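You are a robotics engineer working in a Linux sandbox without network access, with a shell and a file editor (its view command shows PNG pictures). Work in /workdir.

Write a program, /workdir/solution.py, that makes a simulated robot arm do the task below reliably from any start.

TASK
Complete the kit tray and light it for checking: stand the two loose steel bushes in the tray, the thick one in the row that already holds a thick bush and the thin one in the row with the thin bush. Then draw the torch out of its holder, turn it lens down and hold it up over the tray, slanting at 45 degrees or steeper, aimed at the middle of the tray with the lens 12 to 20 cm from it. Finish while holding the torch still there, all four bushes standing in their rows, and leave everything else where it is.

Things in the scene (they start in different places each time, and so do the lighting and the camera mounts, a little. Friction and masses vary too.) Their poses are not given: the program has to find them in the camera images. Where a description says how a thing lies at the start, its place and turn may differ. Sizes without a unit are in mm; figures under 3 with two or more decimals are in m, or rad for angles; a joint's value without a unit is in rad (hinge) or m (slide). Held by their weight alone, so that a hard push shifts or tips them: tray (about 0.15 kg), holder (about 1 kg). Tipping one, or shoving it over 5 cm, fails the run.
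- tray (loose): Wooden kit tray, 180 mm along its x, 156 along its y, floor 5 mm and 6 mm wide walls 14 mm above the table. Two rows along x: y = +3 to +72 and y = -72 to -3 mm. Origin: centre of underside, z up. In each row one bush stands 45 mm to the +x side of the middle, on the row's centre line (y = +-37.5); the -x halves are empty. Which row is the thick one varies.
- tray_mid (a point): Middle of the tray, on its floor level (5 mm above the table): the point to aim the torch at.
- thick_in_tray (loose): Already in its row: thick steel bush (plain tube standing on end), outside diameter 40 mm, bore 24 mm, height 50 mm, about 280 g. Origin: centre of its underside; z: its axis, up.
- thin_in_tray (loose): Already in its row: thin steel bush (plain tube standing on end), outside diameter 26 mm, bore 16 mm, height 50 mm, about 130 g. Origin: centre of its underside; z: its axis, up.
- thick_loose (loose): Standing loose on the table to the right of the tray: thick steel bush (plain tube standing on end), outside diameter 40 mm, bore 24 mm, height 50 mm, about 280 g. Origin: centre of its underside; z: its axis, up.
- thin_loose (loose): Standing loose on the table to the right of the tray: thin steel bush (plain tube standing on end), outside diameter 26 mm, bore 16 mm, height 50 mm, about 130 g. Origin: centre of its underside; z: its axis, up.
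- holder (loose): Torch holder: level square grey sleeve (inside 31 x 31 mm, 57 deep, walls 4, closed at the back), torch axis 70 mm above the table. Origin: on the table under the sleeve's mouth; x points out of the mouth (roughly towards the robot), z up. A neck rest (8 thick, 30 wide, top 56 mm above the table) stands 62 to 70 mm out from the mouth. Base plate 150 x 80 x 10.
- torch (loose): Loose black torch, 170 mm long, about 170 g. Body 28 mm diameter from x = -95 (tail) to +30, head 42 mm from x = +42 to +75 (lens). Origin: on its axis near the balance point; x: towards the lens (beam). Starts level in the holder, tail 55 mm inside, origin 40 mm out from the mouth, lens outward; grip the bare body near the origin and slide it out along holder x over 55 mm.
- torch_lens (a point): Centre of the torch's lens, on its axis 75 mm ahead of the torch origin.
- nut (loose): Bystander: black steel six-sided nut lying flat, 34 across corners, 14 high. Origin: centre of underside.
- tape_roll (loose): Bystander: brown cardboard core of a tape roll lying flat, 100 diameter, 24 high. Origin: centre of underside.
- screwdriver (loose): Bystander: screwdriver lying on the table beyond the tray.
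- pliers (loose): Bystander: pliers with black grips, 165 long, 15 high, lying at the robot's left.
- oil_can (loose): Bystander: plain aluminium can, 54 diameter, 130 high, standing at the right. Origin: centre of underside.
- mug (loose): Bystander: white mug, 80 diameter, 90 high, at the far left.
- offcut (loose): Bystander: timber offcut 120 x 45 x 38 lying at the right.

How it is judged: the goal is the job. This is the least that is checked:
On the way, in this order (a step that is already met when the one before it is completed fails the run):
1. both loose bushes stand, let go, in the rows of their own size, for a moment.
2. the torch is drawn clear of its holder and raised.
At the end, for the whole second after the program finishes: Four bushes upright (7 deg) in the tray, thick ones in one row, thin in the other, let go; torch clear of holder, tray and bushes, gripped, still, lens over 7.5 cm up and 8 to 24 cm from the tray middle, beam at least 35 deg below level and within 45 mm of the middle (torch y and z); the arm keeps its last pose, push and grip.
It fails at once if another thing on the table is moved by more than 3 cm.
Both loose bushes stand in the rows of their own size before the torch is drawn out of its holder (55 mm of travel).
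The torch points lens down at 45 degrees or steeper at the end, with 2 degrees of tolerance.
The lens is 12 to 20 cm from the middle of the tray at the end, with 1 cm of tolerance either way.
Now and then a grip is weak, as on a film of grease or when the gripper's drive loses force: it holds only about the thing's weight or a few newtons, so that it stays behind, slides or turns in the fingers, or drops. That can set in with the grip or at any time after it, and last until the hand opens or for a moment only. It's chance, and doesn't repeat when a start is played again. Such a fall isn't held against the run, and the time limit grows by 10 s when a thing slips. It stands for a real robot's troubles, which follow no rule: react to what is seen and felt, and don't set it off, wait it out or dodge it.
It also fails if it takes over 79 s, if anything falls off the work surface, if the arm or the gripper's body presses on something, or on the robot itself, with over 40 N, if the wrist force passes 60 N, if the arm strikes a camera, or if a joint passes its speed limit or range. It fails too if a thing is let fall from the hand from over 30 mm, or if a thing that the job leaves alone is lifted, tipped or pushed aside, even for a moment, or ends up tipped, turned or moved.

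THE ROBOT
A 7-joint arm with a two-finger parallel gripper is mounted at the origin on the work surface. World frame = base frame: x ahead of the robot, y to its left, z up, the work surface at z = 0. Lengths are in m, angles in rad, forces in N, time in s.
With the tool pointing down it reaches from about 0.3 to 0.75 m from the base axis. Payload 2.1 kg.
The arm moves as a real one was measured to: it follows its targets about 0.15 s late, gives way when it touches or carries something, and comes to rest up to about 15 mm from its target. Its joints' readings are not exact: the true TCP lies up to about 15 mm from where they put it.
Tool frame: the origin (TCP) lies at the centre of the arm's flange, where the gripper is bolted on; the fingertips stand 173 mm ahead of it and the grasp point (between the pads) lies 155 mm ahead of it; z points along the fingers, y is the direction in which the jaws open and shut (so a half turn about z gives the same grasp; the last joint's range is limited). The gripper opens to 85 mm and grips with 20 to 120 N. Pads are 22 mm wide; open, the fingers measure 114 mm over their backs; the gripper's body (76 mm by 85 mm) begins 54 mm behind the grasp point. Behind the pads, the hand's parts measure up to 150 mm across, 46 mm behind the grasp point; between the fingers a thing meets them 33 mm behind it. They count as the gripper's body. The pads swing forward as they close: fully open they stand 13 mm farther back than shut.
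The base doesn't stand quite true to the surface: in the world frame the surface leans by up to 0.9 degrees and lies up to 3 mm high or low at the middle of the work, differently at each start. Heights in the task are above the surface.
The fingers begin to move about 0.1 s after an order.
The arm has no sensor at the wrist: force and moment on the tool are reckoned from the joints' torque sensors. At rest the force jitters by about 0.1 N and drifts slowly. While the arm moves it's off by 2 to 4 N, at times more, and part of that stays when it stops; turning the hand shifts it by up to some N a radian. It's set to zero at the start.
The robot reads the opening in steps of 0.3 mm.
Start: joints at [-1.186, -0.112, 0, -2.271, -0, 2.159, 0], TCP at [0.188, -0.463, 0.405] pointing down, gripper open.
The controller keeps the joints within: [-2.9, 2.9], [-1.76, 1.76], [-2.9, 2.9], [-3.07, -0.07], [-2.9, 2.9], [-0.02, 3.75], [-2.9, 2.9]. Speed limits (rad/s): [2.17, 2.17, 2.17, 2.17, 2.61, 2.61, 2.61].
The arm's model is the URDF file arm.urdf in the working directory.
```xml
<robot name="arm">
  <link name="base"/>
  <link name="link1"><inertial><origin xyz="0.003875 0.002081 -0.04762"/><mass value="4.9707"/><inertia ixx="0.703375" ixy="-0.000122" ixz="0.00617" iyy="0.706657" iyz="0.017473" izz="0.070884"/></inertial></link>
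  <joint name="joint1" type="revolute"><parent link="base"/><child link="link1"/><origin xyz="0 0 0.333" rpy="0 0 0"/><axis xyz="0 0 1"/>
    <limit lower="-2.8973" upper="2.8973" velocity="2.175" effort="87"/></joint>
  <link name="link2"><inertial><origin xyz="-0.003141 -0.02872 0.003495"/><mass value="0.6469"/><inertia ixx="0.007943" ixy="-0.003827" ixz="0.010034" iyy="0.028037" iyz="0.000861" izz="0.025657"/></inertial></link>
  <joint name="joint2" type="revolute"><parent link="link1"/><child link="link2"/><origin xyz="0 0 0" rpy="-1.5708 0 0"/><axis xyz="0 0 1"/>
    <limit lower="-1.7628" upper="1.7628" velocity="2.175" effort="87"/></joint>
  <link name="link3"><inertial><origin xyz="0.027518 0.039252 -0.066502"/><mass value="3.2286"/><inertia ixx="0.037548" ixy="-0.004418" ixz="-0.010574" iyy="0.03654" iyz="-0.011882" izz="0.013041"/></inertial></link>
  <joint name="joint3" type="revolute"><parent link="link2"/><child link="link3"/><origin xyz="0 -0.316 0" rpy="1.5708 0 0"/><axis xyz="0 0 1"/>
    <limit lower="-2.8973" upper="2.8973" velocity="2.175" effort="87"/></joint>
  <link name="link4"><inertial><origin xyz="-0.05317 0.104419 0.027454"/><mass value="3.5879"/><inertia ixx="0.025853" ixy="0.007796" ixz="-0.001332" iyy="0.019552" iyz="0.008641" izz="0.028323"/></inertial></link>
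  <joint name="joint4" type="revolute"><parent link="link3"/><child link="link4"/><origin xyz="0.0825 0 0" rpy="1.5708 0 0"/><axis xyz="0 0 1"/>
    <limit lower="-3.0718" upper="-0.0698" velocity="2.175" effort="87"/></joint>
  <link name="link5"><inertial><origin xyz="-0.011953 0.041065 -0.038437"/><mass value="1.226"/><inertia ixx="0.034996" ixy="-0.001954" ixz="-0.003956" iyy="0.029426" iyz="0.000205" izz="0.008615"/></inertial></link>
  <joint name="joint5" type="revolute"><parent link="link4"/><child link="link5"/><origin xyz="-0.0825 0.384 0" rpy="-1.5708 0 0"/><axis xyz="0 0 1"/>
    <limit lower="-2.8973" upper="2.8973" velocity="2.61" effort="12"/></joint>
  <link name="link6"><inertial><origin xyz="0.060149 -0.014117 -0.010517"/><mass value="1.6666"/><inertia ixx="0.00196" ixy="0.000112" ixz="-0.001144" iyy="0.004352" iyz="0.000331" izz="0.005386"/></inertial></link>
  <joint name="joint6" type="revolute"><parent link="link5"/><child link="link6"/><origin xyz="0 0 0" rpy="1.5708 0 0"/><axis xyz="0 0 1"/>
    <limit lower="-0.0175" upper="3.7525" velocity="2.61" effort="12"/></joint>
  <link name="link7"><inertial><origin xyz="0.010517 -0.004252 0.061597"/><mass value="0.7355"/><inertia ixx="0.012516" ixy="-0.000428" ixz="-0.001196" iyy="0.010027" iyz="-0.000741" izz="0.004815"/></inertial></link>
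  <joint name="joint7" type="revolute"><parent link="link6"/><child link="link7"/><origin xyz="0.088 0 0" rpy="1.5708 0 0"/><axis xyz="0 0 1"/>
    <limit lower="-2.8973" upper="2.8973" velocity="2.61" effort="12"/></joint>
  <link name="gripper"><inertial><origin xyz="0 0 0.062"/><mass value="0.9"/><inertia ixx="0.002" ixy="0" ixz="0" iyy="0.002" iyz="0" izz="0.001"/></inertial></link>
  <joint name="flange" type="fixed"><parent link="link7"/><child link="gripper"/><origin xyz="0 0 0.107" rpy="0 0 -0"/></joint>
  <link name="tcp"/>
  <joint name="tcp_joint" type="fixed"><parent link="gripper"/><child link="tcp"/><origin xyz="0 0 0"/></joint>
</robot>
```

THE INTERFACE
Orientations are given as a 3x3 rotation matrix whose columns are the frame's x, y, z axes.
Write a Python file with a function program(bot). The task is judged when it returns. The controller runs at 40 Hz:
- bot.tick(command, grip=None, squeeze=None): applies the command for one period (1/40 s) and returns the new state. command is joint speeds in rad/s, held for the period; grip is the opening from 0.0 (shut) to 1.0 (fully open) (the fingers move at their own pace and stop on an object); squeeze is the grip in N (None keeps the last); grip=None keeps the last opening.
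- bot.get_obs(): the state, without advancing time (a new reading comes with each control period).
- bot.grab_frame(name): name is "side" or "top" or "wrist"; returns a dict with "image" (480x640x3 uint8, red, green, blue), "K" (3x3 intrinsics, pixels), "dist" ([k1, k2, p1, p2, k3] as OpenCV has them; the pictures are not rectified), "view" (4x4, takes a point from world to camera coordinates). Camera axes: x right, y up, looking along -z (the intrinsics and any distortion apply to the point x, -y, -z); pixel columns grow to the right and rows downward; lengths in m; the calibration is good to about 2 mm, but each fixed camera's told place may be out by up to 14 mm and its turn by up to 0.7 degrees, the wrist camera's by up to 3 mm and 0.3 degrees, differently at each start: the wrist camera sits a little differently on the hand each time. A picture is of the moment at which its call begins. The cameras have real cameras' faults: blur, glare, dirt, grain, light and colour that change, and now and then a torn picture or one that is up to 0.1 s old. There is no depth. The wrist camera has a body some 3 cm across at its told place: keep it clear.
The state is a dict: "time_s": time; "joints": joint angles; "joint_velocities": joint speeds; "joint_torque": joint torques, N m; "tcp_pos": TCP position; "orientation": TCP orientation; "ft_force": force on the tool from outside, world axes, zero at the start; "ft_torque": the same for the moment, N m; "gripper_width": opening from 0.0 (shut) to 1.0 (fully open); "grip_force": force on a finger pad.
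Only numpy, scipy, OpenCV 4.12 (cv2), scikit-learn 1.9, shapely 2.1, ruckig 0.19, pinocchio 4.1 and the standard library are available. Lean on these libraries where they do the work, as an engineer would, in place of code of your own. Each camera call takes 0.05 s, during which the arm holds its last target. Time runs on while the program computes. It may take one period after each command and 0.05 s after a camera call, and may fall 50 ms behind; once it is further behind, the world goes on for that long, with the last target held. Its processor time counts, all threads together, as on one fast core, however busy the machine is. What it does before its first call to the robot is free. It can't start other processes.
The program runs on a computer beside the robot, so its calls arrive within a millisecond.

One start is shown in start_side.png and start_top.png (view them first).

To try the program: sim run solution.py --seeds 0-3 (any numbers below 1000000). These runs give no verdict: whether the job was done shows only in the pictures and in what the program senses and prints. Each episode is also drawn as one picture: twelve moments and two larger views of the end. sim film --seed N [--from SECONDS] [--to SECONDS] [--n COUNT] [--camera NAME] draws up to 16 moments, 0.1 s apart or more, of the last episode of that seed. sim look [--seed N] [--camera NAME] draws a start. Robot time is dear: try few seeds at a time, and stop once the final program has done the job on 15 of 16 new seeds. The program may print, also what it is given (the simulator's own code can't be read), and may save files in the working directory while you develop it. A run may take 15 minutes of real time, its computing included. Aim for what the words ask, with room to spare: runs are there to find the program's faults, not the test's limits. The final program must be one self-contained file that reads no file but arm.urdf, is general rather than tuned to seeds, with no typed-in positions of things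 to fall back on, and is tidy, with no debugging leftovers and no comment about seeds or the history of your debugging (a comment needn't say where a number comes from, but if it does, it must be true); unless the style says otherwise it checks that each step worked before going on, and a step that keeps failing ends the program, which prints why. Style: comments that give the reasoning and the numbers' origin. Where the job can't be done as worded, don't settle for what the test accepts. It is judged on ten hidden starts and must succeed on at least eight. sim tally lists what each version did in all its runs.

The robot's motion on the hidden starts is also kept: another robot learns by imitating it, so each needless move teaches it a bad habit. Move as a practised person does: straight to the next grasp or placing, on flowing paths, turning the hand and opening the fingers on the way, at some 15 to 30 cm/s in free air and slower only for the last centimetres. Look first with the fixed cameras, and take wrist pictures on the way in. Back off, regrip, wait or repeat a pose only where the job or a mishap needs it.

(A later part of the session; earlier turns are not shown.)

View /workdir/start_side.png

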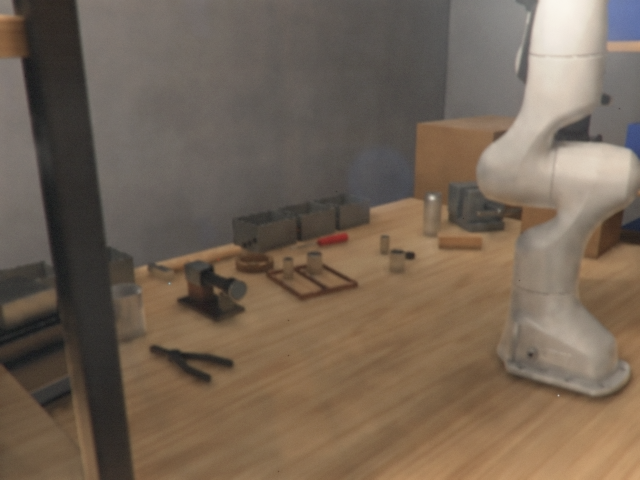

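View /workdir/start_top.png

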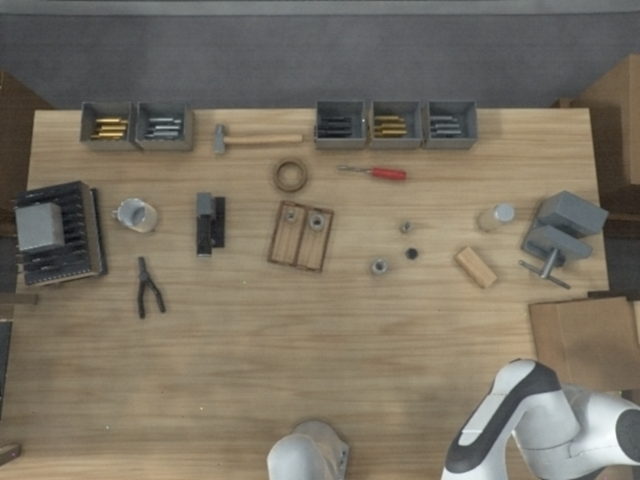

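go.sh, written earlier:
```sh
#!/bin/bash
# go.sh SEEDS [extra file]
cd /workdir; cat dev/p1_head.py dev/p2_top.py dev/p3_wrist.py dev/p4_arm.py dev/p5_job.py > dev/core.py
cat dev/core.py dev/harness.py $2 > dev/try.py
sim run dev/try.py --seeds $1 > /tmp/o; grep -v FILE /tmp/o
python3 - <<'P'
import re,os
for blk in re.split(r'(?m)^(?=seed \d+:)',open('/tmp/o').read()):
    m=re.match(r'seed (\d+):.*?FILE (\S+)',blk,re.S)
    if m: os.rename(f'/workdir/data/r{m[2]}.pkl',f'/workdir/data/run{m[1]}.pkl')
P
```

```bash
cd /workdir/dev; cat go.sh; wc -l p*.py; cat p1_head.py p2_top.py
```

```bash
cd /workdir/dev; cat p3_wrist.py p4_arm.py
```

```bash
cd /workdir/dev; head -c 29000 p5_job.py
```

```bash
cd /workdir/dev; tail -c +29001 p5_job.py; cat harness.py
```

```text
#!/bin/bash
# go.sh SEEDS [extra file]
cd /workdir; cat dev/p1_head.py dev/p2_top.py dev/p3_wrist.py dev/p4_arm.py dev/p5_job.py > dev/core.py
cat dev/core.py dev/harness.py $2 > dev/try.py
sim run dev/try.py --seeds $1 > /tmp/o; grep -v FILE /tmp/o
python3 - <<'P'
import re,os
for blk in re.split(r'(?m)^(?=seed \d+:)',open('/tmp/o').read()):
    m=re.match(r'seed (\d+):.*?FILE (\S+)',blk,re.S)
    if m: os.rename(f'/workdir/data/r{m[2]}.pkl',f'/workdir/data/run{m[1]}.pkl')
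P
  123 p1_head.py
  284 p2_top.py
  273 p3_wrist.py
  224 p4_arm.py
  632 p5_job.py
    7 probe0.py
   46 probe1.py
 1589 total
"""Complete the kit tray with the two loose bushes, then light it with the torch.

The top camera gives the layout, good to a centimetre or two. On the way in to each thing the
wrist camera fits that thing's edges, which puts it in the arm's own slightly wrong frame, and
the goal is corrected in flight. Moves are overlapping smooth strokes, so the hand stops only to
grip or let go. Lengths are in m, angles in rad; things' sizes are those of the task description.
"""
from collections import deque, namedtuple
from copy import copy
from functools import partial
from itertools import permutations

import cv2
import numpy as np
import pinocchio as pin
import ruckig
import shapely

MM = 1e-3
DEG = np.pi / 180
DT = 1 / 40

Bush = namedtuple("Bush", "name radius bore mass")
THICK = Bush("thick bush", 20 * MM, 12 * MM, 0.28)
THIN = Bush("thin bush", 13 * MM, 8 * MM, 0.13)
BUSH_HEIGHT = 50 * MM
TRAY_FLOOR, TRAY_WALL = 5 * MM, 14 * MM
SLOT_X, ROW_Y = 45 * MM, 37.5 * MM
TORCH_IN_HOLDER = np.array([40, 0, 70]) * MM
TORCH_LENS, TORCH_RADIUS, TORCH_MASS = 75 * MM, 14 * MM, 0.17
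# On the bench the torch rests on its head and its tail, 137 mm apart and 7 mm different in radius.
TORCH_LYING, TORCH_LYING_DIP = 19 * MM, -7 / 137
GRASP_POINT, FINGERTIP, MAX_OPENING = 155 * MM, 18 * MM, 85 * MM
SQUEEZE, FULL_SQUEEZE = 60.0, 120.0


class Failure(Exception):
    """The job cannot be done; the text says why."""


class Mishap(Exception):
    """A step went wrong in a way that may be put right."""


def heading(yaw, dip=0.0):
    """The rotation that turns a thing's x to `yaw`, and by `dip` below level."""
    return pin.rpy.rpyToMatrix(0.0, float(dip), float(yaw))


def wrap(a, period=2 * np.pi):
    return (a + period / 2) % period - period / 2


def placed(pose, points):
    """World positions of points given in the frame of a thing at pose = (x, y, z, yaw)."""
    return np.asarray(points) @ heading(pose[3]).T + pose[:3]


def box(x0, x1, y0, y1, z0, z1):
    """Corners of a box given in mm."""
    return np.array([[x, y, z] for x in (x0, x1) for y in (y0, y1) for z in (z0, z1)]) * MM


def disc(radius, z, n=24):
    a = np.arange(n) * 2 * np.pi / n
    return np.c_[radius * np.cos(a), radius * np.sin(a), np.full(n, z)]


def post(radius, height):
    return np.r_[disc(radius, 0), disc(radius, height)]


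def rod(radius, x0, x1, z):
    """A cylinder lying along x with its axis at height z."""
    return np.r_[disc(radius, x0), disc(radius, x1)][:, [2, 0, 1]] + [0, 0, z]


# ---------------------------------------------------------------- pictures

class Picture:
    """A frame as three tones: log brightness, blueness log(B / R) and redness log(R B / G^2).

    Logs turn the changing light into a mere offset. The colour tones hardly show shadows:
    blueness tells steel from wood, redness one wood from another. Both are scaled up to about
    the contrast of the brightness.
    """
    LOG = np.log(np.arange(256, dtype=np.float32) + 10)     # + 10 tames the grain in the dark
    MIX = np.array([[0.3, 0.5, 0.2], [-2, 0, 2], [2, -4, 2]], np.float32)

    def __init__(self, frame):
        self.K, self.dist, self.view = frame["K"], frame["dist"], frame["view"]
        self.eye = np.linalg.inv(self.view)[:3, 3]
        self.tones = cv2.transform(cv2.LUT(frame["image"], self.LOG), self.MIX)

    def pixels(self, points):
        c = points @ self.view[:3, :3].T + self.view[:3, 3]
        depth = np.maximum(-c[..., 2], 0.01)
        x, y = c[..., 0] / depth, -c[..., 1] / depth
        k1, k2, p1, p2, k3 = self.dist
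        r = x * x + y * y
        s = 1 + r * (k1 + r * (k2 + r * k3))
        u = x * s + 2 * p1 * x * y + p2 * (r + 2 * x * x)
        v = y * s + 2 * p2 * x * y + p1 * (r + 2 * y * y)
        return np.stack([self.K[0, 0] * u + self.K[0, 2], self.K[1, 1] * v + self.K[1, 2]], -1)

    def blank(self, mask, points):
        corners = np.clip(self.pixels(points), -2000, 2000).astype(np.int32)
        cv2.fillConvexPoly(mask, cv2.convexHull(corners), 0)

    def without(self, things, margin):
        """A mask that is 0 within `margin` pixels of the things and 1 elsewhere."""
        mask = np.ones(self.tones.shape[:2], np.uint8)
        for thing in things:
            for points, _ in thing.look.parts:
                self.blank(mask, placed(thing.pose, points))
        return cv2.erode(mask, None, iterations=margin)


def sample(image, pixels):
    return cv2.remap(image, pixels.astype(np.float32), None, cv2.INTER_LINEAR,
                     borderMode=cv2.BORDER_REPLICATE)


# ---------------------------------------------------------------- the layout, from the top camera

# A thing's look: the height of its telling face, and convex parts painted back to front, each
# with its tones against the bench's wood, as typically measured in the top camera's pictures.
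Look = namedtuple("Look", "height parts")
BLACK = (-0.75, 0.45, 0.15)


def standing_look(bush):
    return Look(BUSH_HEIGHT, [(post(bush.radius, BUSH_HEIGHT), (-0.25, 0, 0)),
                              (disc(bush.radius, BUSH_HEIGHT), (0, 0.4, 0.15)),
                              (disc(bush.bore, BUSH_HEIGHT), (-0.5, 0.3, 0.1))])


def lying_look(bush):
    """Lying along x, it mirrors the room in a band along its top and the bench in its flanks."""
    r, half = bush.radius, BUSH_HEIGHT / 2
    return Look(r, [(rod(r, -half, half, r), (-0.35, 0.1, 0)),
                    (rod(0.6 * r, -half, half, 1.4 * r), (0, 0.55, 0.15))])


def torch_parts(x, z):
    return [(rod(TORCH_RADIUS, x - 95 * MM, x + 42 * MM, z), BLACK),
            (rod(21 * MM, x + 40 * MM, x + TORCH_LENS, z), BLACK)]


TRAY_LOOK = Look(TRAY_WALL, [(box(-90, 90, -78, 78, 0, 14), (-0.5, -0.35, 0.05)),
                             (box(-84, 84, 3, 72, 14, 14), (-0.1, -0.05, 0.05)),
                             (box(-84, 84, -72, -3, 14, 14), (-0.1, -0.05, 0.05))])
# The sleeve's top: the torch's underside at 56 mm, plus 31 inside, plus the 4 mm wall.
PLATE, NECK_REST, SLEEVE, SLEEVE_TOP = [(box(-72, 78, -40, 40, 0, 10), BLACK),
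                                        (box(62, 70, -15, 15, 10, 56), BLACK),
                                        (box(-61, 0, -19.5, 19.5, 10, 91), (-0.8, 0.25, 0.25)),
                                        (box(-61, 0, -19.5, 19.5, 91, 91), (0, 0.65, 0.15))]
HOLDER_LOOK = Look(0.06, [PLATE, NECK_REST, SLEEVE, *torch_parts(*TORCH_IN_HOLDER[::2]), SLEEVE_TOP])
EMPTY_HOLDER_LOOK = Look(0.06, [PLATE, NECK_REST, SLEEVE])
TORCH_LOOK = Look(TORCH_LYING, [*torch_parts(0, TORCH_LYING),
                                (rod(21 * MM, 69 * MM, 74 * MM, TORCH_LYING), (0, 0.5, 0.15))])
NUT_LOOK = Look(14 * MM, [(post(16 * MM, 14 * MM), (-0.7, 0.2, 0.05))])
CAN_LOOK = Look(0.13, [(post(27 * MM, 0.13), (-0.15, 0.1, 0)),
                       (disc(27 * MM, 0.13), (0.1, 0.6, 0.15))])
OFFCUT_LOOK = Look(38 * MM, [(box(-60, 60, -22.5, 22.5, 0, 38), (0, -0.15, 0.05))])
# Only the screwdriver's red handle stands high enough to matter; its size is from the pictures.
HANDLE_LOOK = Look(12 * MM, [(rod(12 * MM, -0.045, 0.045, 12 * MM), (-0.4, -0.8, 1.1))])


class Plan:
    """The picture redrawn to scale on the level plane at a look's height."""
    BORDER = 9 * MM         # bare wood round each template

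    def __init__(self, picture, look, low, high, step):
        self.picture, self.look, self.step = picture, look, step
        self.middle = (np.asarray(low) + high) / 2
        reach = max(np.linalg.norm(p[:, :2], axis=1).max() for p, _ in look.parts) + 0.04
        self.corner = np.asarray(low) - reach
        shape = np.ceil((np.asarray(high) + reach - self.corner) / step).astype(int)
        self.xy = self.corner + step * np.indices(shape).transpose(1, 2, 0)
        self.inside = ((self.xy >= low) & (self.xy <= high)).all(-1)
        self.at = picture.pixels(np.dstack([self.xy, np.full(shape, look.height)]))
        self.tones = sample(picture.tones, self.at)
        self.tones -= cv2.mean(self.tones)[:3]

    def template(self, yaw):
        """The look as the camera would see it at the plan's middle, and its origin's cell."""
        eye = self.picture.eye - np.r_[self.middle, 0]
        outlines = []
        for points, _ in self.look.parts:
            ray = points @ heading(yaw).T - eye
            outlines.append((eye + ray * (self.look.height - eye[2]) / ray[:, 2:])[:, :2])
        every = np.concatenate(outlines)
        origin = np.ceil((self.BORDER - every.min(0)) / self.step).astype(int)
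        size = origin + np.ceil((self.BORDER + every.max(0)) / self.step).astype(int) + 1
        fine = np.zeros((*(4 * size), 3), np.float32)
        for outline, (_, tone) in zip(outlines, self.look.parts):
            cells = np.rint(4 * (outline / self.step + origin) + 1.5).astype(np.int32)
            cv2.fillConvexPoly(fine, cv2.convexHull(cells[:, ::-1].copy()), tone)
        blurred = cv2.GaussianBlur(fine, (0, 0), 4 * 2 * MM / self.step)
        return cv2.resize(blurred, size[::-1], interpolation=cv2.INTER_AREA), origin

    def scores(self, yaw):
        """Correlation with the look for every cell, damped where the picture is nearly blank."""
        template, (r, c) = self.template(yaw)
        template -= cv2.mean(template)[:3]
        h, w = template.shape[:2]
        product = cv2.matchTemplate(self.tones, template, cv2.TM_CCORR) / (h * w)
        window = dict(ddepth=-1, ksize=(w, h), anchor=(0, 0))
        spread = cv2.sqrBoxFilter(self.tones, **window) - cv2.boxFilter(self.tones, **window) ** 2
        rows, cols = product.shape
        spread = spread[:rows, :cols] @ np.ones(3, np.float32) + 0.08 ** 2
        scores = np.full(self.inside.shape, -1, np.float32)
        scores[r:r + rows, c:c + cols] = product / np.sqrt(spread * (template ** 2).sum() / (h * w))
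        return np.where(self.inside, scores, -1)

    def best(self, yaws):
        found = []
        for yaw in yaws:
            scores = self.scores(yaw)
            cell = np.unravel_index(scores.argmax(), scores.shape)
            found.append((scores[cell], np.r_[self.xy[cell], 0, yaw]))
        return max(found, key=lambda f: f[0])


def refine(picture, look, pose, reach=0.012, turn=0.0):
    """(score, pose) of the best match within `reach` and `turn` of a rough pose."""
    yaws = pose[3] + np.linspace(-turn, turn, 7 if turn else 1)
    return Plan(picture, look, pose[:2] - reach, pose[:2] + reach, 1.5 * MM).best(yaws)


def locate(picture, look, area, yaws, step):
    """(score, pose) of the best match in an area."""
    _, pose = Plan(picture, look, *area, step).best(yaws)
    return refine(picture, look, pose, 0.015, 0.75 * (yaws[1] - yaws[0]) if len(yaws) > 1 else 0)


def spots(picture, look, area, count):
    """Poses of the best few separate matches of a round thing."""
    plan = Plan(picture, look, *area, 2.5 * MM)
    scores, poses = plan.scores(0), []
    for _ in range(count):
        cell = np.unravel_index(scores.argmax(), scores.shape)
        poses.append(np.r_[plan.xy[cell], 0, 0])
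        cv2.circle(scores, (int(cell[1]), int(cell[0])), 10, -1, -1)
    return poses


def locate_offcut(picture, area, others):
    """Wood on wood has little tone of its own, so also ask for contrast on all four sides."""
    plan = Plan(picture, OFFCUT_LOOK, *area, 2.5 * MM)
    rows, cols = plan.inside.shape
    tones = cv2.GaussianBlur(plan.tones, (0, 0), 0.8)
    bare = sample(picture.without(others, 4), plan.at)
    found = []
    for degrees in range(-90, 90, 10):
        turn = cv2.getRotationMatrix2D((cols / 2, rows / 2), -degrees, 1)
        turned = cv2.warpAffine(tones, turn, (cols, rows), borderMode=cv2.BORDER_REPLICATE)
        counted, score = cv2.warpAffine(bare, turn, (cols, rows)), 1
        for axis, half, window in ((0, 24, (16, 1)), (1, 9, (1, 46))):      # in cells
            slope = cv2.blur(cv2.Sobel(turned, -1, axis, 1 - axis), (3, 3))
            side = np.tanh(np.linalg.norm(slope, axis=2) / 0.3) * counted
            side = np.maximum(cv2.blur(side, window) - 0.7 * cv2.blur(side, (25, 25)), 0)
            score = score * np.roll(side, half, axis) * np.roll(side, -half, axis)
        score = cv2.warpAffine(score, turn, (cols, rows), flags=cv2.WARP_INVERSE_MAP)
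        score = np.sqrt(score) * (plan.scores(degrees * DEG) + 0.1)
        cell = np.unravel_index(score.argmax(), score.shape)
        found.append((score[cell], np.r_[plan.xy[cell], 0, degrees * DEG]))
    return max(found, key=lambda f: f[0])[1]


class Thing:
    """Something on the bench, at a pose in the top camera's version of the world."""

    def __init__(self, look, pose):
        self.look, self.pose = look, pose

    def stands(self):
        """Whether a bush is on its end."""
        return self.look.height == BUSH_HEIGHT

    def blocks(self):
        """Its parts as (footprint, height)."""
        return [(shapely.MultiPoint(placed(self.pose, points)[:, :2]).convex_hull, points[:, 2].max())
                for points, _ in self.look.parts]


def top_picture(bot):
    """The median of three frames, which drops a torn one and some of the grain."""
    a, b, c = (bot.grab_frame("top") for _ in range(3))
    low, high = np.minimum(a["image"], b["image"]), np.maximum(a["image"], b["image"])
    return Picture(dict(c, image=np.clip(c["image"], low, high)))


def require(name, found, least):
    score, pose = found
    if score < least:
        raise Failure(f"the top camera does not show the {name} (match {score:.2f})")
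    return pose


def survey(picture):
    """Every thing that matters, by name, and the place of each of the four bushes in the tray.

    The areas searched are the arm's reach, divided as the task describes the bench.
    """
    def match(bush, pose, reach):
        return refine(picture, standing_look(bush), pose, reach)

    half_turn = np.arange(-90, 90, 7.5) * DEG
    tray = require("tray", locate(picture, TRAY_LOOK, ((0.33, -0.3), (0.72, 0.3)), half_turn, 5 * MM), 0.3)

    # The walls look the same from both ends; the two bushes tell the +x end and the thick row.
    def filled(choice):
        pose, row = choice
        return sum(match(bush, np.r_[placed(pose, (SLOT_X, y, 0)), 0], 5 * MM)[0]
                   for bush, y in ((THICK, row), (THIN, -row)))

    tray, row = max(((tray + (0, 0, 0, turn), y) for turn in (0, np.pi) for y in (ROW_Y, -ROW_Y)),
                    key=filled)
    things, slots = {"tray": Thing(TRAY_LOOK, tray)}, {}
    for bush, y in ((THICK, row), (THIN, -row)):
        twin = bush._replace(name="other " + bush.name)
        slots[bush], slots[twin] = (-SLOT_X, y, TRAY_FLOOR), (SLOT_X, y, TRAY_FLOOR)
        things[twin.name] = Thing(standing_look(twin), np.r_[placed(tray, slots[twin]), 0])

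    left, right = ((0.35, tray[1] + 0.1), (0.78, 0.55)), ((0.28, -0.58), (0.77, tray[1]))
    facing_robot = np.pi + np.arange(-70, 71, 10) * DEG
    things["holder"] = Thing(HOLDER_LOOK, require(
        "holder", locate(picture, HOLDER_LOOK, left, facing_robot, 6 * MM), 0.4))
    things["can"] = Thing(CAN_LOOK, locate(picture, CAN_LOOK, right, [0], 5 * MM)[1])
    beyond = ((tray[0] + 0.08, -0.45), (0.85, 0.2))
    things["handle"] = Thing(HANDLE_LOOK, locate(picture, HANDLE_LOOK, beyond, half_turn[::2], 6 * MM)[1])

    # The bushes and the nut are alike at this distance, so the three are assigned together.
    taken = shapely.union_all([things[name].blocks()[0][0].buffer(margin) for name, margin
                               in (("tray", 5 * MM), ("can", 15 * MM), ("handle", 0))])
    looks = {THICK.name: standing_look(THICK), THIN.name: standing_look(THIN), "nut": NUT_LOOK}
    candidates = []
    for pose in spots(picture, looks[THIN.name], right, 8) + spots(picture, looks[THICK.name], right, 6):
        if not taken.contains(shapely.Point(pose[:2])):
            taken = taken.union(shapely.Point(pose[:2]).buffer(25 * MM))
            candidates.append([refine(picture, look, pose, 15 * MM) for look in looks.values()])
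    if len(candidates) < 3:
        raise Failure("the top camera does not show the loose bushes")
    trio = max(permutations(candidates, 3), key=lambda t: sum(t[i][i][0] for i in range(3)))
    for i, (name, look) in enumerate(looks.items()):
        things[name] = Thing(look, require(name, trio[i][i], 0.4))
    far_right = (right[0], (0.7, tray[1] - 0.2))
    things["offcut"] = Thing(OFFCUT_LOOK, locate_offcut(picture, far_right, things.values()))
    return things, slots


def empty_bench(picture, bushes):
    """The picture's tones with the bushes painted over in the tones around them."""
    keep = picture.without(bushes, 3).astype(np.float32)[..., None]
    around = cv2.blur(picture.tones * keep, (41, 41)) / (cv2.blur(keep, (41, 41))[..., None] + 1e-6)
    return np.where(keep > 0, picture.tones, around)


def find_again(picture, bench, things, bushes, with_torch):
    """Bring `things` up to date after a mishap. The search is in the difference from the empty
    bench, where nothing shows but the bushes and a torch that has left its holder."""
    tray = things["tray"]
    tray.pose = require("tray", refine(picture, TRAY_LOOK, tray.pose, 0.03, 0.1), 0.3)
    change = copy(picture)
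    change.tones = picture.tones - bench
    change.tones -= cv2.blur(change.tones, (101, 101))
    reach = ((0.3, -0.55), (0.78, 0.55))

    def note(name, look, pose):
        pose[2] = TRAY_FLOOR * tray.blocks()[0][0].contains(shapely.Point(pose[:2]))
        things[name] = Thing(look, pose)
        change.tones *= change.without([things[name]], 1)[..., None]

    if with_torch:
        # Over something black it leaves no difference, so the plain picture has the last word.
        _, pose = locate(change, TORCH_LOOK, reach, np.arange(0, 360, 10) * DEG, 6 * MM)
        found = [refine(picture, TORCH_LOOK, pose + (0, 0, 0, turn), 0.04, 0.1) for turn in (0, np.pi)]
        note("torch", TORCH_LOOK, require("torch", max(found, key=lambda f: f[0]), 0.35))
    missing = []
    for bush in bushes:
        look, was = standing_look(bush), things.get(bush.name)
        score, pose = refine(change, look, was.pose) if was else (0, None)
        if score > 0.55:
            note(bush.name, look, pose)
        else:
            missing.append(bush)
    for bush in sorted(missing, key=lambda b: -b.radius):       # a thick one could pass for thin
        standing, lying = standing_look(bush), lying_look(bush)
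        found = [(refine(change, standing, pose, 15 * MM), standing)
                 for pose in spots(change, standing, reach, 4)]
        found.append((locate(change, lying, reach, np.arange(0, 180, 20) * DEG, 4 * MM), lying))
        best, look = max(found, key=lambda f: f[0][0])
        note(bush.name, look, require(bush.name, best, 0.35))


def bare_spot(picture, near, yaw):
    """The spot of plain wood nearest a point that has room for the torch and the open fingers."""
    spots_ = np.mgrid[0.34:0.62:0.025, -0.4:0.45:0.025, 0:1].reshape(3, -1).T
    patch = np.mgrid[-0.115:0.1:0.01, -0.06:0.061:0.01, 0:1].reshape(3, -1).T @ heading(yaw).T
    tones = sample(cv2.blur(picture.tones, (3, 3)), picture.pixels(spots_[:, None] + patch))
    # Grain and light make bare wood vary by up to 0.3 over such a patch.
    marks = np.maximum(np.ptp(tones, axis=1).max(1) - 0.3, 0)
    return spots_[(np.linalg.norm(spots_ - near, axis=1) + 2 * marks).argmin()]
```

```text
# ---------------------------------------------------------------- close up, from the wrist camera

# An edge is rows of (point, direction along it, sign, may be hidden). The sign weighs the steps
# in the three tones across the edge, and a step in brightness either way. Steps are taken
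# towards the inside of an outline that runs anticlockwise as the camera sees it.
BLUER, DARKER, BRIGHTER, ANY = (0, 0.7, 0, 0.4), (-0.7, 0, 0, 0.3), (0.7, 0, 0, 0.3), (0, 0, 0, 0.5)
REDDER = (0, -0.15, 1.3, 0)     # no brightness: the tray's walls are as dark as their shadows
# The torch as measured in the pictures, in mm: where its bright ring begins and ends, and its
# radii, which a glint along the sides makes a little less than they are.
BEZEL, HEAD, BODY = (69, 73.5), 20.2, 13.7
LEAN = 0.012            # how far from level the bench may seem to the arm
Outline = namedtuple("Outline", "edges hiders")
Fix = namedtuple("Fix", "position rotation support covariance")


def edge(points, change, low=False, closed=False):
    along = np.roll(points, -1, 0) - np.roll(points, 1, 0) if closed else np.gradient(points, axis=0)
    along /= np.linalg.norm(along, axis=1, keepdims=True)
    return np.c_[points, along, np.tile([*change, low], (len(points), 1))]


def line(a, b, change, low=False, spacing=4):
    """A straight edge between points given in mm, stopping short of its corners."""
    n = max(int(np.linalg.norm(np.subtract(b, a)) / spacing), 2)
    return edge(np.linspace(a, b, n + 2)[1:-1] * MM, change, low)


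def rectangle(eye, x0, x1, y0, y1, top, foot, change, low=False, spacing=4, hollow=False):
    """Outline of a block or a hollow: a side's foot where its face shows, or else its top."""
    corners = np.array([(x0, y0), (x1, y0), (x1, y1), (x0, y1)])
    sides = []
    for a, b in zip(corners, np.roll(corners, -1, 0)):
        outside = (eye[:2] / MM - a) @ (b[1] - a[1], a[0] - b[0]) > 0
        z = foot if outside != hollow else top
        sides.append(line((*a, z), (*b, z), change, low, spacing))
    return np.concatenate(sides)


def rod_sides(eye, radius, x0, x1, change, spacing=3, flare=0):
    """The two silhouette lines of a cylinder, or a cone, along x; sizes in mm, the eye in m."""
    towards = np.arctan2(eye[2], eye[1])
    half = np.arccos(radius * MM / np.hypot(eye[1], eye[2]))
    a, b = ([(x, r * np.cos(angle), r * np.sin(angle)) for x, r in ((x0, radius), (x1, radius + flare))]
            for angle in (towards + half, towards - half))
    return np.r_[line(*a, change, spacing=spacing), line(*b[::-1], change, spacing=spacing)]


def rod_rim(eye, radius, x, change, spread=1.1, n=14):
    """The part of a cylinder's rim that faces the eye, as the outline of its +x end."""
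    a = np.arctan2(eye[2], eye[1]) + np.linspace(spread, -spread, n)
    return edge(np.c_[np.full(n, x), radius * np.cos(a), radius * np.sin(a)] * MM, change)


def standing_outline(bush, eye):
    """The steel-blue top face, which chamfers narrow by some 0.8 mm inside and out."""
    rim = disc(bush.radius - 0.8 * MM, BUSH_HEIGHT, 48)
    bore = disc(bush.bore + 0.8 * MM, BUSH_HEIGHT, 24)
    return Outline(np.r_[edge(rim, BLUER, closed=True),
                         edge(bore, (-0.3, -0.3, 0, 0.3), closed=True)], [])


def lying_outline(bush, eye):
    """The steel-blue band along its top, about its middle."""
    r, half = bush.radius / MM, BUSH_HEIGHT / 2 / MM - 1
    end = rod_rim(eye, r, half, BLUER, 0.8)
    return Outline(np.r_[rod_sides(eye, 0.75 * r, -half, half, BLUER, 2.5),
                         end, end * (-1, 1, 1, 1, -1, -1, 1, 1, 1, 1, 1)], [])


def tray_outline(eye):
    walls = [rectangle(eye, -90, 90, -78, 78, 14, 0, REDDER, True, 9)]
    walls += [rectangle(eye, -84, 84, y, y + 69, 14, 5, np.negative(REDDER), True, 9, hollow=True)
              for y in (-72, 3)]
    bushes = [post(THICK.radius + 2 * MM, BUSH_HEIGHT) + (SLOT_X, y, TRAY_FLOOR)
              for y in (-ROW_Y, ROW_Y)]
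    return Outline(np.concatenate(walls), bushes)


def head_edges(eye):
    """The torch's shoulder and head. The three edges at its bright ring lie close together, so
    each counts only a step the right way."""
    edges = [rod_sides(eye, BODY, 30, 42, DARKER, 2, HEAD - BODY), rod_sides(eye, HEAD, 44, 67, DARKER, 2)]
    edges += [rod_rim(eye, 21, x, (step, 0, 0, 0), 0.9) for x, step in zip((*BEZEL, 75), (-1, 1, -1))]
    return np.concatenate(edges)


def torch_outline(start, eye):
    """The torch from `start` mm forward."""
    return Outline(np.r_[rod_sides(eye, BODY, start, 28, DARKER), head_edges(eye)], [])


def holder_outline(eye):
    """About the torch's origin, so that the fit is best where the fingers go."""
    edges = [rectangle(eye, -101, -40, -19.5, 19.5, 21, 21, (0.15, 0.4, 0, 0.5), spacing=3),
             rectangle(eye, -112, 38, -40, 40, -60, -70, DARKER, True, 6),
             rod_sides(eye, BODY, -25, 20, ANY, 5), head_edges(eye)]
    hiders = [rod(23 * MM, 0.03, 0.077, 0), rod(16 * MM, -0.05, 0.04, 0),
              box(-103, -38, -22, 22, -60, 23)]
    return Outline(np.concatenate(edges), hiders)


def pads_outline(eye):
    """The tips and far edges of the fully open pads, in the flange's frame."""
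    edges = []
    for y in (-42.5, 42.5):
        way = 1 if y < 0 else -1
        for ends in ([(-8, y, 159.2), (6, y, 159.2)], [(10.1, y, 154), (10.1, y, 132)],
                     [(-11.9, 1.14 * y, 159.2), (-11.9, y, 159.2)]):
            edges.append(line(*ends[::way], DARKER, spacing=1))
    return Outline(np.concatenate(edges), [])


class WristPicture(Picture):
    """A wrist frame, with what the hand hides blanked out and its motion blur known."""
    EXPOSURE = 0.03         # s, judged from the smear in moving pictures
    FRAME = np.pad(np.ones((472, 632), np.uint8), 4)

    def __init__(self, frame, obs, twist, held=()):
        super().__init__(frame)
        self.twist, self.centre = twist, obs["tcp_pos"] + GRASP_POINT * obs["orientation"][:, 2]
        # Plain brightness relative to the wood's: the log would shift a blurred edge.
        self.tones[..., 0] = np.exp(self.tones[..., 0] - np.median(self.tones[:320:16, ::16, 0]))
        self.tones = cv2.GaussianBlur(self.tones, (5, 5), 1.0)
        self.clear = self.FRAME.copy()
        # Palm, fingers and their links in the flange's frame, sized from the wrist pictures.
        half = obs["gripper_width"] * 42.5
        tip = 174 - 13 * obs["gripper_width"] ** 3
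        parts = [box(-30, 30, -42, 42, 60, 82)]
        for side in (-1, 1):
            parts += [box(-13, 13, side * (half - 3), side * (half + 17), 105, tip),
                      np.r_[box(-21, 21, side * 5, side * 70, 60, 72),
                            box(-21, 21, side * (half - 3), side * (half + 34), 100, tip - 42)]]
        for part in parts:
            self.blank(self.clear, part @ obs["orientation"].T + obs["tcp_pos"])
        for part in held:
            self.blank(self.clear, part)

    def seen(self, outline, position, rotation, mask):
        """The edge points within a mask: world places, pixels, normals, tone changes, blur in pixels."""
        edges, hiders = outline((self.eye - position) @ rotation)
        points = edges[:, :3] @ rotation.T + position
        at = self.pixels(points)
        along = self.pixels(points + MM * edges[:, 3:6] @ rotation.T) - at
        normal = np.c_[along[:, 1], -along[:, 0]] / np.linalg.norm(along, axis=1, keepdims=True)
        open_view = mask.copy()
        for part in hiders:
            self.blank(open_view, part @ rotation.T + position)
        u, v = np.clip(np.rint(at), 0, (639, 479)).astype(int).T
        ok = np.where(edges[:, 10] > 0, open_view[v, u], mask[v, u]) > 0
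        drift = self.EXPOSURE * (self.twist[:3] + np.cross(self.twist[3:], points - self.centre))
        blur = abs(((self.pixels(points - drift) - at) * normal).sum(1))
        return points[ok], at[ok], normal[ok], edges[ok, 6:10].astype(np.float32), blur[ok]

    def slopes(self, points, at):
        """How each pixel moves as its point moves: N x 2 x 3."""
        return (self.pixels(points[:, None] + MM * np.eye(3)) - at[:, None]).transpose(0, 2, 1) / MM

    def contrast(self, at, normal, change, gap):
        """Strength of the edge at each of N x M pixels."""
        reach = (gap[:, None] * normal)[:, None]
        step = sample(self.tones, at + reach) - sample(self.tones, at - reach)
        return np.maximum((step @ change[:, :3, None])[..., 0] + abs(step[..., 0]) * change[:, 3:], 0)

    def riding(self):
        """The same picture for a thing in the hand, which the hand neither blurs nor hides."""
        other = copy(self)
        other.twist, other.clear = np.zeros(6), self.FRAME
        return other

    def search(self, outline, position, rotations, shifts):
        """Of some rotations and shifts, the pose at which most edges meet contrast."""
        best = 0, position, rotations[0]
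        for rotation in rotations:
            points, at, normal, change, blur = self.seen(outline, position, rotation, self.FRAME)
            if len(points) < 30:
                continue
            some = slice(None, None, -(-len(points) // 80))
            if len(shifts) < 100:
                moved = self.pixels(points[some, None] + shifts)
            else:       # too many for the exact rule in the time between pictures
                moved = at[some, None] + shifts @ self.slopes(points[some], at[some]).transpose(0, 2, 1)
            strength = self.contrast(moved, normal[some], change[some], 3.5 + blur[some] / 3)
            scores = (np.tanh(strength / 0.25) * sample(self.clear, moved)).mean(0)
            if scores.max() > best[0]:
                best = scores.max(), position + shifts[scores.argmax()], rotation
        return best[1:]

    def fit(self, outline, position, rotation, freedom):
        """Pull the outline onto the picture's edges by robust least squares.

        `freedom` is how far the thing may be expected to stray along and about its own axes.
        Returns None if too little is in view. Support is the share of edge points that match.
        """
        moved, stiffness = np.zeros(6), 1 / np.square(freedom)
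        for span in (10, 7, 4, 3):
            points, at, normal, change, blur = self.seen(outline, position, rotation, self.clear)
            if len(points) < 30:
                return None
            offsets = np.arange(-span, span + 0.1, 0.5)
            strength = self.contrast(at[:, None] + offsets[:, None] * normal[:, None],
                                     normal, change, 1.5 + blur / 3)
            peak = (strength * (1 - 0.5 * (offsets / span) ** 2)).argmax(1)
            near = np.clip(peak[:, None] + np.arange(-3, 4), 0, len(offsets) - 1)
            height = np.take_along_axis(strength, near, 1)
            mass = (height - height.min(1, keepdims=True)) ** 2 + 1e-9
            miss = (mass * offsets[near]).sum(1) / mass.sum(1)
            trust = np.tanh(height.max(1) / 0.12) ** 2
            scatter = 1 + blur / 5
            push = np.einsum("ni,nij->nj", normal, self.slopes(points, at))
            jacobian = np.c_[push @ rotation, np.cross(points - position, push) @ rotation]
            step = np.zeros(6)
            for _ in range(5):
                off = (miss - jacobian @ step) / scatter
                # Neighbouring edge points err alike, so each counts as three times less sure.
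                weighted = jacobian.T * trust / (1 + (3 * off / span) ** 2) ** 2 / (3 * scatter) ** 2
                information = weighted @ jacobian + np.diag(stiffness)
                step = np.linalg.solve(information, weighted @ miss - stiffness * moved)
            position, rotation = position + rotation @ step[:3], rotation @ pin.exp3(step[3:])
            moved += step
        covariance = rotation @ np.linalg.inv(information)[:3, :3] @ rotation.T
        return Fix(position, rotation, np.mean(trust * (abs(off) < 1.5)), covariance)


class Sighting:
    """A resting thing's pose in the arm's frame, from the wrist pictures so far.

    It is sought within `reach` of the expected pose and dip; `turn`, `tilt` and `rise` are how
    far its yaw, dip and height may be off, and a fix needs the `least` support. A stale or torn
    picture gives a fix that disagrees with the others and is outvoted.
    """
    NEARBY = np.mgrid[-8:9:2, -8:9:2, 0:1].reshape(3, -1).T * MM

    def __init__(self, outline, pose, reach, turn=1e-4, tilt=1e-4, rise=0.015, dip=0.0, least=0.3):
        self.outline, self.pose, self.reach, self.turn, self.least = outline, pose, reach, turn, least
        self.dip = self.expected_dip = dip
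        self.freedom = [0.03, 0.03, rise, min(tilt, LEAN), tilt, turn]
        offsets = np.mgrid[-reach:reach:2 * MM, -reach:reach:2 * MM].reshape(2, -1).T
        self.places = pose[:2] + offsets[np.linalg.norm(offsets, axis=1) < reach]
        self.fixes, self.agreeing, self.error = [], 0, 1.0

    def add(self, picture):
        rotation = heading(self.pose[3], self.expected_dip)
        steps = 0 if self.agreeing else int(self.turn / 0.07)       # the fit itself pulls in 0.06
        turned = [heading(0.07 * i) @ rotation for i in range(-steps, steps + 1)]
        shifts = np.insert(self.places - self.pose[:2], 2, 0, axis=1)
        start, rotation = picture.search(self.outline, self.pose[:3], turned, shifts)
        fix = picture.fit(self.outline, start, rotation, self.freedom)
        if fix and fix.support < 0.7:
            # At a wrong distance the outline settles on the wrong edges, so try nearer and farther.
            ray = 0.6 * self.freedom[2] * (picture.eye - start) / (picture.eye - start)[2]
            others = [picture.fit(self.outline, *picture.search(self.outline, fix.position + step, [fix.rotation],
                                                                self.NEARBY), self.freedom) for step in (-ray, ray)]
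            fix = max(filter(None, [fix, *others]), key=lambda f: f.support)
        if fix is None or fix.support < self.least:
            return
        _, dip, turn = pin.rpy.matrixToRpy(heading(self.pose[3]).T @ fix.rotation)
        # Besides the fit's own doubt: some 10 ms of timing, and the arm's play.
        timing = 0.01 * picture.twist[:3]
        covariance = fix.covariance + np.outer(timing, timing) + (0.7 * MM) ** 2 * np.eye(3)
        self.fixes.append((fix.position, (dip, self.pose[3] + turn), covariance, fix.support))
        positions, angles, covariances, supports = map(np.array, zip(*self.fixes))
        apart = positions[:, None] - positions
        doubt = np.linalg.inv(covariances[:, None] + covariances)
        agree = np.einsum("abi,abij,abj->ab", apart, doubt, apart) < 3 ** 2
        weights = 1 / np.trace(covariances, axis1=1, axis2=2)
        group = agree[(agree @ (supports ** 3 * np.sqrt(weights))).argmax()]
        informations = np.linalg.inv(covariances[group])
        total = np.linalg.inv(informations.sum(0))
        self.dip, yaw = np.average(angles[group], 0, weights[group])
        self.pose = np.r_[total @ np.einsum("aij,aj->i", informations, positions[group]), yaw]
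        self.agreeing, self.error = group.sum(), np.sqrt(np.trace(total))


# ---------------------------------------------------------------- the arm

JOINT_LOW = np.array([-2.9, -1.76, -2.9, -3.07, -2.9, -0.02, -2.9])
JOINT_HIGH = np.array([2.9, 1.76, 2.9, -0.07, 2.9, 3.75, 2.9])


def hand_pose(point, yaw, pitch=0.0):
    """A pose is (grasp point, yaw, tilt x, tilt y). The hand points down with its x, which leads
    away from the camera, along `yaw`; `pitch` then swings the fingers towards that side."""
    return np.r_[point, yaw, pitch * np.cos(yaw), pitch * np.sin(yaw)]


def hand_rotation(pose):
    return pin.exp3(np.array([pose[5], -pose[4], 0])) @ heading(pose[3]) @ np.diag([1, -1, -1])


class Axes:
    """Jerk-limited motion of some coordinates, whose goal may change on the way."""

    def __init__(self, start):
        self.goal = np.array(start, float)
        self.pieces, self.ends = [], 0.0        # (start time, trajectory), latest first

    def at(self, t):
        """Position, velocity and acceleration."""
        if t >= self.ends or not self.pieces:
            return np.array([self.goal, 0 * self.goal, 0 * self.goal])
        began, path = next((p for p in self.pieces if p[0] <= t), self.pieces[-1])
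        return np.array(path.at_time(max(t - began, 0)))

    @staticmethod
    def piece(state, acceleration, speed, goal=None):
        """From a state to rest at a goal or, without a goal, to a steady speed."""
        n = state.shape[1]
        order, path = ruckig.InputParameter(n), ruckig.Trajectory(n)
        order.current_position, order.current_velocity, order.current_acceleration = state
        order.max_acceleration, order.max_jerk = acceleration, np.multiply(acceleration, 6)
        if goal is None:
            order.control_interface, order.target_velocity = ruckig.ControlInterface.Velocity, speed
        else:
            # Starting exactly at the speed limit makes ruckig choose a needlessly slow path.
            order.target_position, order.max_velocity = goal, 1.001 * np.maximum(speed, abs(state[1]))
            order.synchronization = ruckig.Synchronization.Phase
        ruckig.Ruckig(n).calculate(order, path)
        return path

    def go(self, t, goal, speed, acceleration):
        path = self.piece(self.at(t), acceleration, speed, goal)
        self.goal, self.pieces, self.ends = np.array(goal, float), [(t, path)], t + path.duration
        return self

    def slow_down(self, now, below, speed, acceleration):
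        """Let a descent brake in time to be down to `speed` at the height `below`."""
        for t in np.arange(now, self.ends, DT / 2):
            braking = self.piece(self.at(t), [acceleration], [-speed])
            state = np.array(braking.at_time(braking.duration))
            if state[0, 0] < below + 2 * MM:
                if state[0, 0] > self.goal[0] + 0.15 * speed:       # else it is stopping anyway
                    rest = self.piece(state, [acceleration], [speed], self.goal)
                    self.pieces[:0] = [(t + braking.duration, rest), (t, braking)]
                    self.ends = t + braking.duration + rest.duration
                return

    def halt(self, t, acceleration):
        path = self.piece(self.at(t), acceleration, 0 * self.goal)
        self.goal = np.array(path.at_time(path.duration)[0])
        self.pieces, self.ends = [(t, path)], t + path.duration


class Arm:
    """Leads the grasp point and the hand's yaw and pitch along smooth paths.

    Fitting a recorded run showed the arm to follow its targets after a dead time through springs
    and dampers at the joints and at the flange, against dry friction. The targets are set ahead
    of the path by what that model says it will lag; feedback takes out the rest.
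    """
    DEAD_TIME = 0.075
    JOINT_SPRING = np.diag([40.0, 30, 50, 25, 35, 25, 10])
    JOINT_DAMPER = np.diag([4.5, 6.4, 4.5, 5.1, 3.0, 1.9, 0.85])
    FLANGE_SPRING = np.diag([680.0] * 3 + [13.0] * 3)
    FLANGE_DAMPER = np.diag([30.0] * 3 + [1.8] * 3)
    FRICTION = np.array([0.8, 1.1, 0.7, 0.9, 0.7, 0.85, 0.45])
    ROTORS = 0.06 * np.eye(7)
    KP, KI = 0.3, 2.5
    ROUTE_STEPS = 12
    BUMP = 22.0         # N: twice what moving and a load add up to, about half the 40 N allowed
    POSTURE = np.array([0, 0, 4e-4, 0, 0, 0, 0])       # spends the spare freedom on joint 3 = 0

    def __init__(self, bot, model):
        self.bot, self.model, self.data = bot, model, model.createData()
        self.flange = model.getFrameId("tcp")
        self.obs = bot.get_obs()
        self.q = self.obs["joints"].copy()          # the joints on the path
        self.target = self.q.copy()                 # the controller's target: the commands' sum
        self.t = 0.0                                # the path's clock
        self.history = deque([(-1.0, self.q)], maxlen=12)
        self.trim, self.drag = np.zeros(7), np.zeros(7)
        self.grip, self.squeeze, self.load = 1.0, SQUEEZE, 0.0
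        self.behind = np.zeros(6)                   # where the hand should be, less where it is
        self.yielding = False                       # in contact the feedback must not wind up
        self.pressed = False
        self.watch = None                           # called after each step
        x = self.obs["orientation"][:, 0]
        self.flat = Axes([*self.point[:2], np.arctan2(x[1], x[0]), 0.0, 0.0])
        self.lift = Axes([self.point[2]])

    @property
    def point(self):
        """The grasp point, by the joints' readings."""
        return self.obs["tcp_pos"] + GRASP_POINT * self.obs["orientation"][:, 2]

    @property
    def opening(self):
        return self.obs["gripper_width"] * MAX_OPENING

    def open_to(self, opening):
        self.grip = float(np.clip(opening / MAX_OPENING, 0, 1))

    def planned(self, t):
        """The hand's pose on the path."""
        return self.state(t)[0]

    def state(self, t):
        return np.insert(self.flat.at(t), 2, self.lift.at(t)[:, 0], axis=1)

    def left(self):
        """Seconds until the path ends."""
        return max(self.flat.ends, self.lift.ends) - self.t

    def kinematics(self, q):
        """Grasp point, hand rotation, and the Jacobians of grasp point and flange."""
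        flange = pin.computeFrameJacobian(self.model, self.data, q, self.flange,
                                          pin.LOCAL_WORLD_ALIGNED)
        frame = pin.updateFramePlacement(self.model, self.data, self.flange)
        reach = GRASP_POINT * frame.rotation[:, 2]
        grasp = np.r_[flange[:3] - pin.skew(reach) @ flange[3:], flange[3:]]
        return frame.translation + reach, frame.rotation.copy(), grasp, flange

    def twist(self):
        """The grasp point's velocity and the hand's rate of turn."""
        return self.kinematics(self.obs["joints"])[2] @ self.obs["joint_velocities"]

    def solve(self, q, pose, rounds=3):
        """Joints for a pose, by Newton's method from q."""
        rotation = hand_rotation(pose)
        for _ in range(rounds):
            p, r, jacobian, _ = self.kinematics(q)
            error = np.r_[pose[:3] - p, pin.log3(rotation @ r.T)]
            q = q + np.linalg.solve(jacobian.T @ jacobian + np.diag(self.POSTURE + 2e-5),
                                    jacobian.T @ error - self.POSTURE * q)
        return q

    def route(self, pose):
        """The joints along the straight way to a pose."""
        joints = [self.q]
        for between in np.linspace(self.planned(self.t), pose, self.ROUTE_STEPS + 1)[1:]:
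            joints.append(self.solve(joints[-1], between))
        return np.array(joints)

    def reaches(self, pose):
        """Whether the joints get there within range, with the elbow still bent and no flip of the
        wrist, which comes when joint 6 nears half a turn."""
        joints = self.route(pose)[1:]
        return (np.minimum(joints - JOINT_LOW, JOINT_HIGH - joints).min() > 0.06 and joints[-1, 3] < -1.1
                and abs(joints[:, 4]).max() < 1.8 and joints[:, 5].max() < 3.1)

    def give_way(self):
        """Drop the path and stay where the hand is now."""
        self.flat = Axes(np.r_[self.point[:2], self.planned(self.t)[3:]])
        self.lift = Axes([self.point[2]])

    def step(self, idle=0.0):
        """One control period; `idle` is how long the target will then be held."""
        obs = self.bot.get_obs()
        self.t += min(obs["time_s"] - self.obs["time_s"], 3 * DT)
        times, joints = zip(*self.history)
        due = [np.interp(self.t - self.DEAD_TIME, times, j) for j in np.transpose(joints)]

        ahead = self.t + DT + idle / 2
        p, v, a = self.state(ahead)
        q = self.q = self.solve(self.q, p)
        self.history.append((ahead, q))
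        before, after = (self.solve(q, p + v * s + a * s * s / 2) for s in (-0.1, 0.1))
        speed, acceleration = (after - before) / 0.2, (after - 2 * q + before) / 0.1 ** 2

        _, _, grasp, flange = self.kinematics(q)
        self.behind = grasp @ (due - obs["joints"])
        error = np.linalg.pinv(grasp, 0.02) @ self.behind
        if not self.yielding:
            self.trim = np.clip(self.trim + self.KI * DT * error, -0.05, 0.05)
        self.drag += 0.4 * (0.8 * self.FRICTION * np.tanh(speed / 0.04)
                            + grasp[2] * 9.81 * self.load - self.drag)
        torque = ((self.JOINT_DAMPER + flange.T @ self.FLANGE_DAMPER @ flange) @ speed + self.drag
                  + (pin.crba(self.model, self.data, q) + self.ROTORS) @ acceleration)
        spring = self.JOINT_SPRING + flange.T @ self.FLANGE_SPRING @ flange
        target = q + np.linalg.solve(spring, torque) + self.trim + self.KP * error
        target = np.clip(target, JOINT_LOW + 0.04, JOINT_HIGH - 0.04)
        command = np.clip((target - self.target) / DT, -2.0, 2.0)
        self.target = self.target + command * DT
        self.obs = self.bot.tick(command, grip=self.grip, squeeze=self.squeeze)
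        self.t += DT
        force = np.linalg.norm(self.obs["ft_force"])
        was_pressed, self.pressed = self.pressed, force > self.BUMP / (2 if self.pressed else 1)
        if self.pressed and not was_pressed and not self.yielding:
            self.give_way()
            raise Mishap("the hand met something")
        if self.watch:
            self.watch()

    def run(self, until, limit=10.0):
        """Follow the path until a condition holds; False if `limit` seconds pass first."""
        deadline = self.t + limit
        while not until():
            if self.t >= deadline:
                return False
            self.step()
        return True

    def look(self):
        """A wrist frame. The target is first set to suit the 50 ms for which it will be held."""
        self.step(idle=2 * DT)
        return self.bot.grab_frame("wrist")
```

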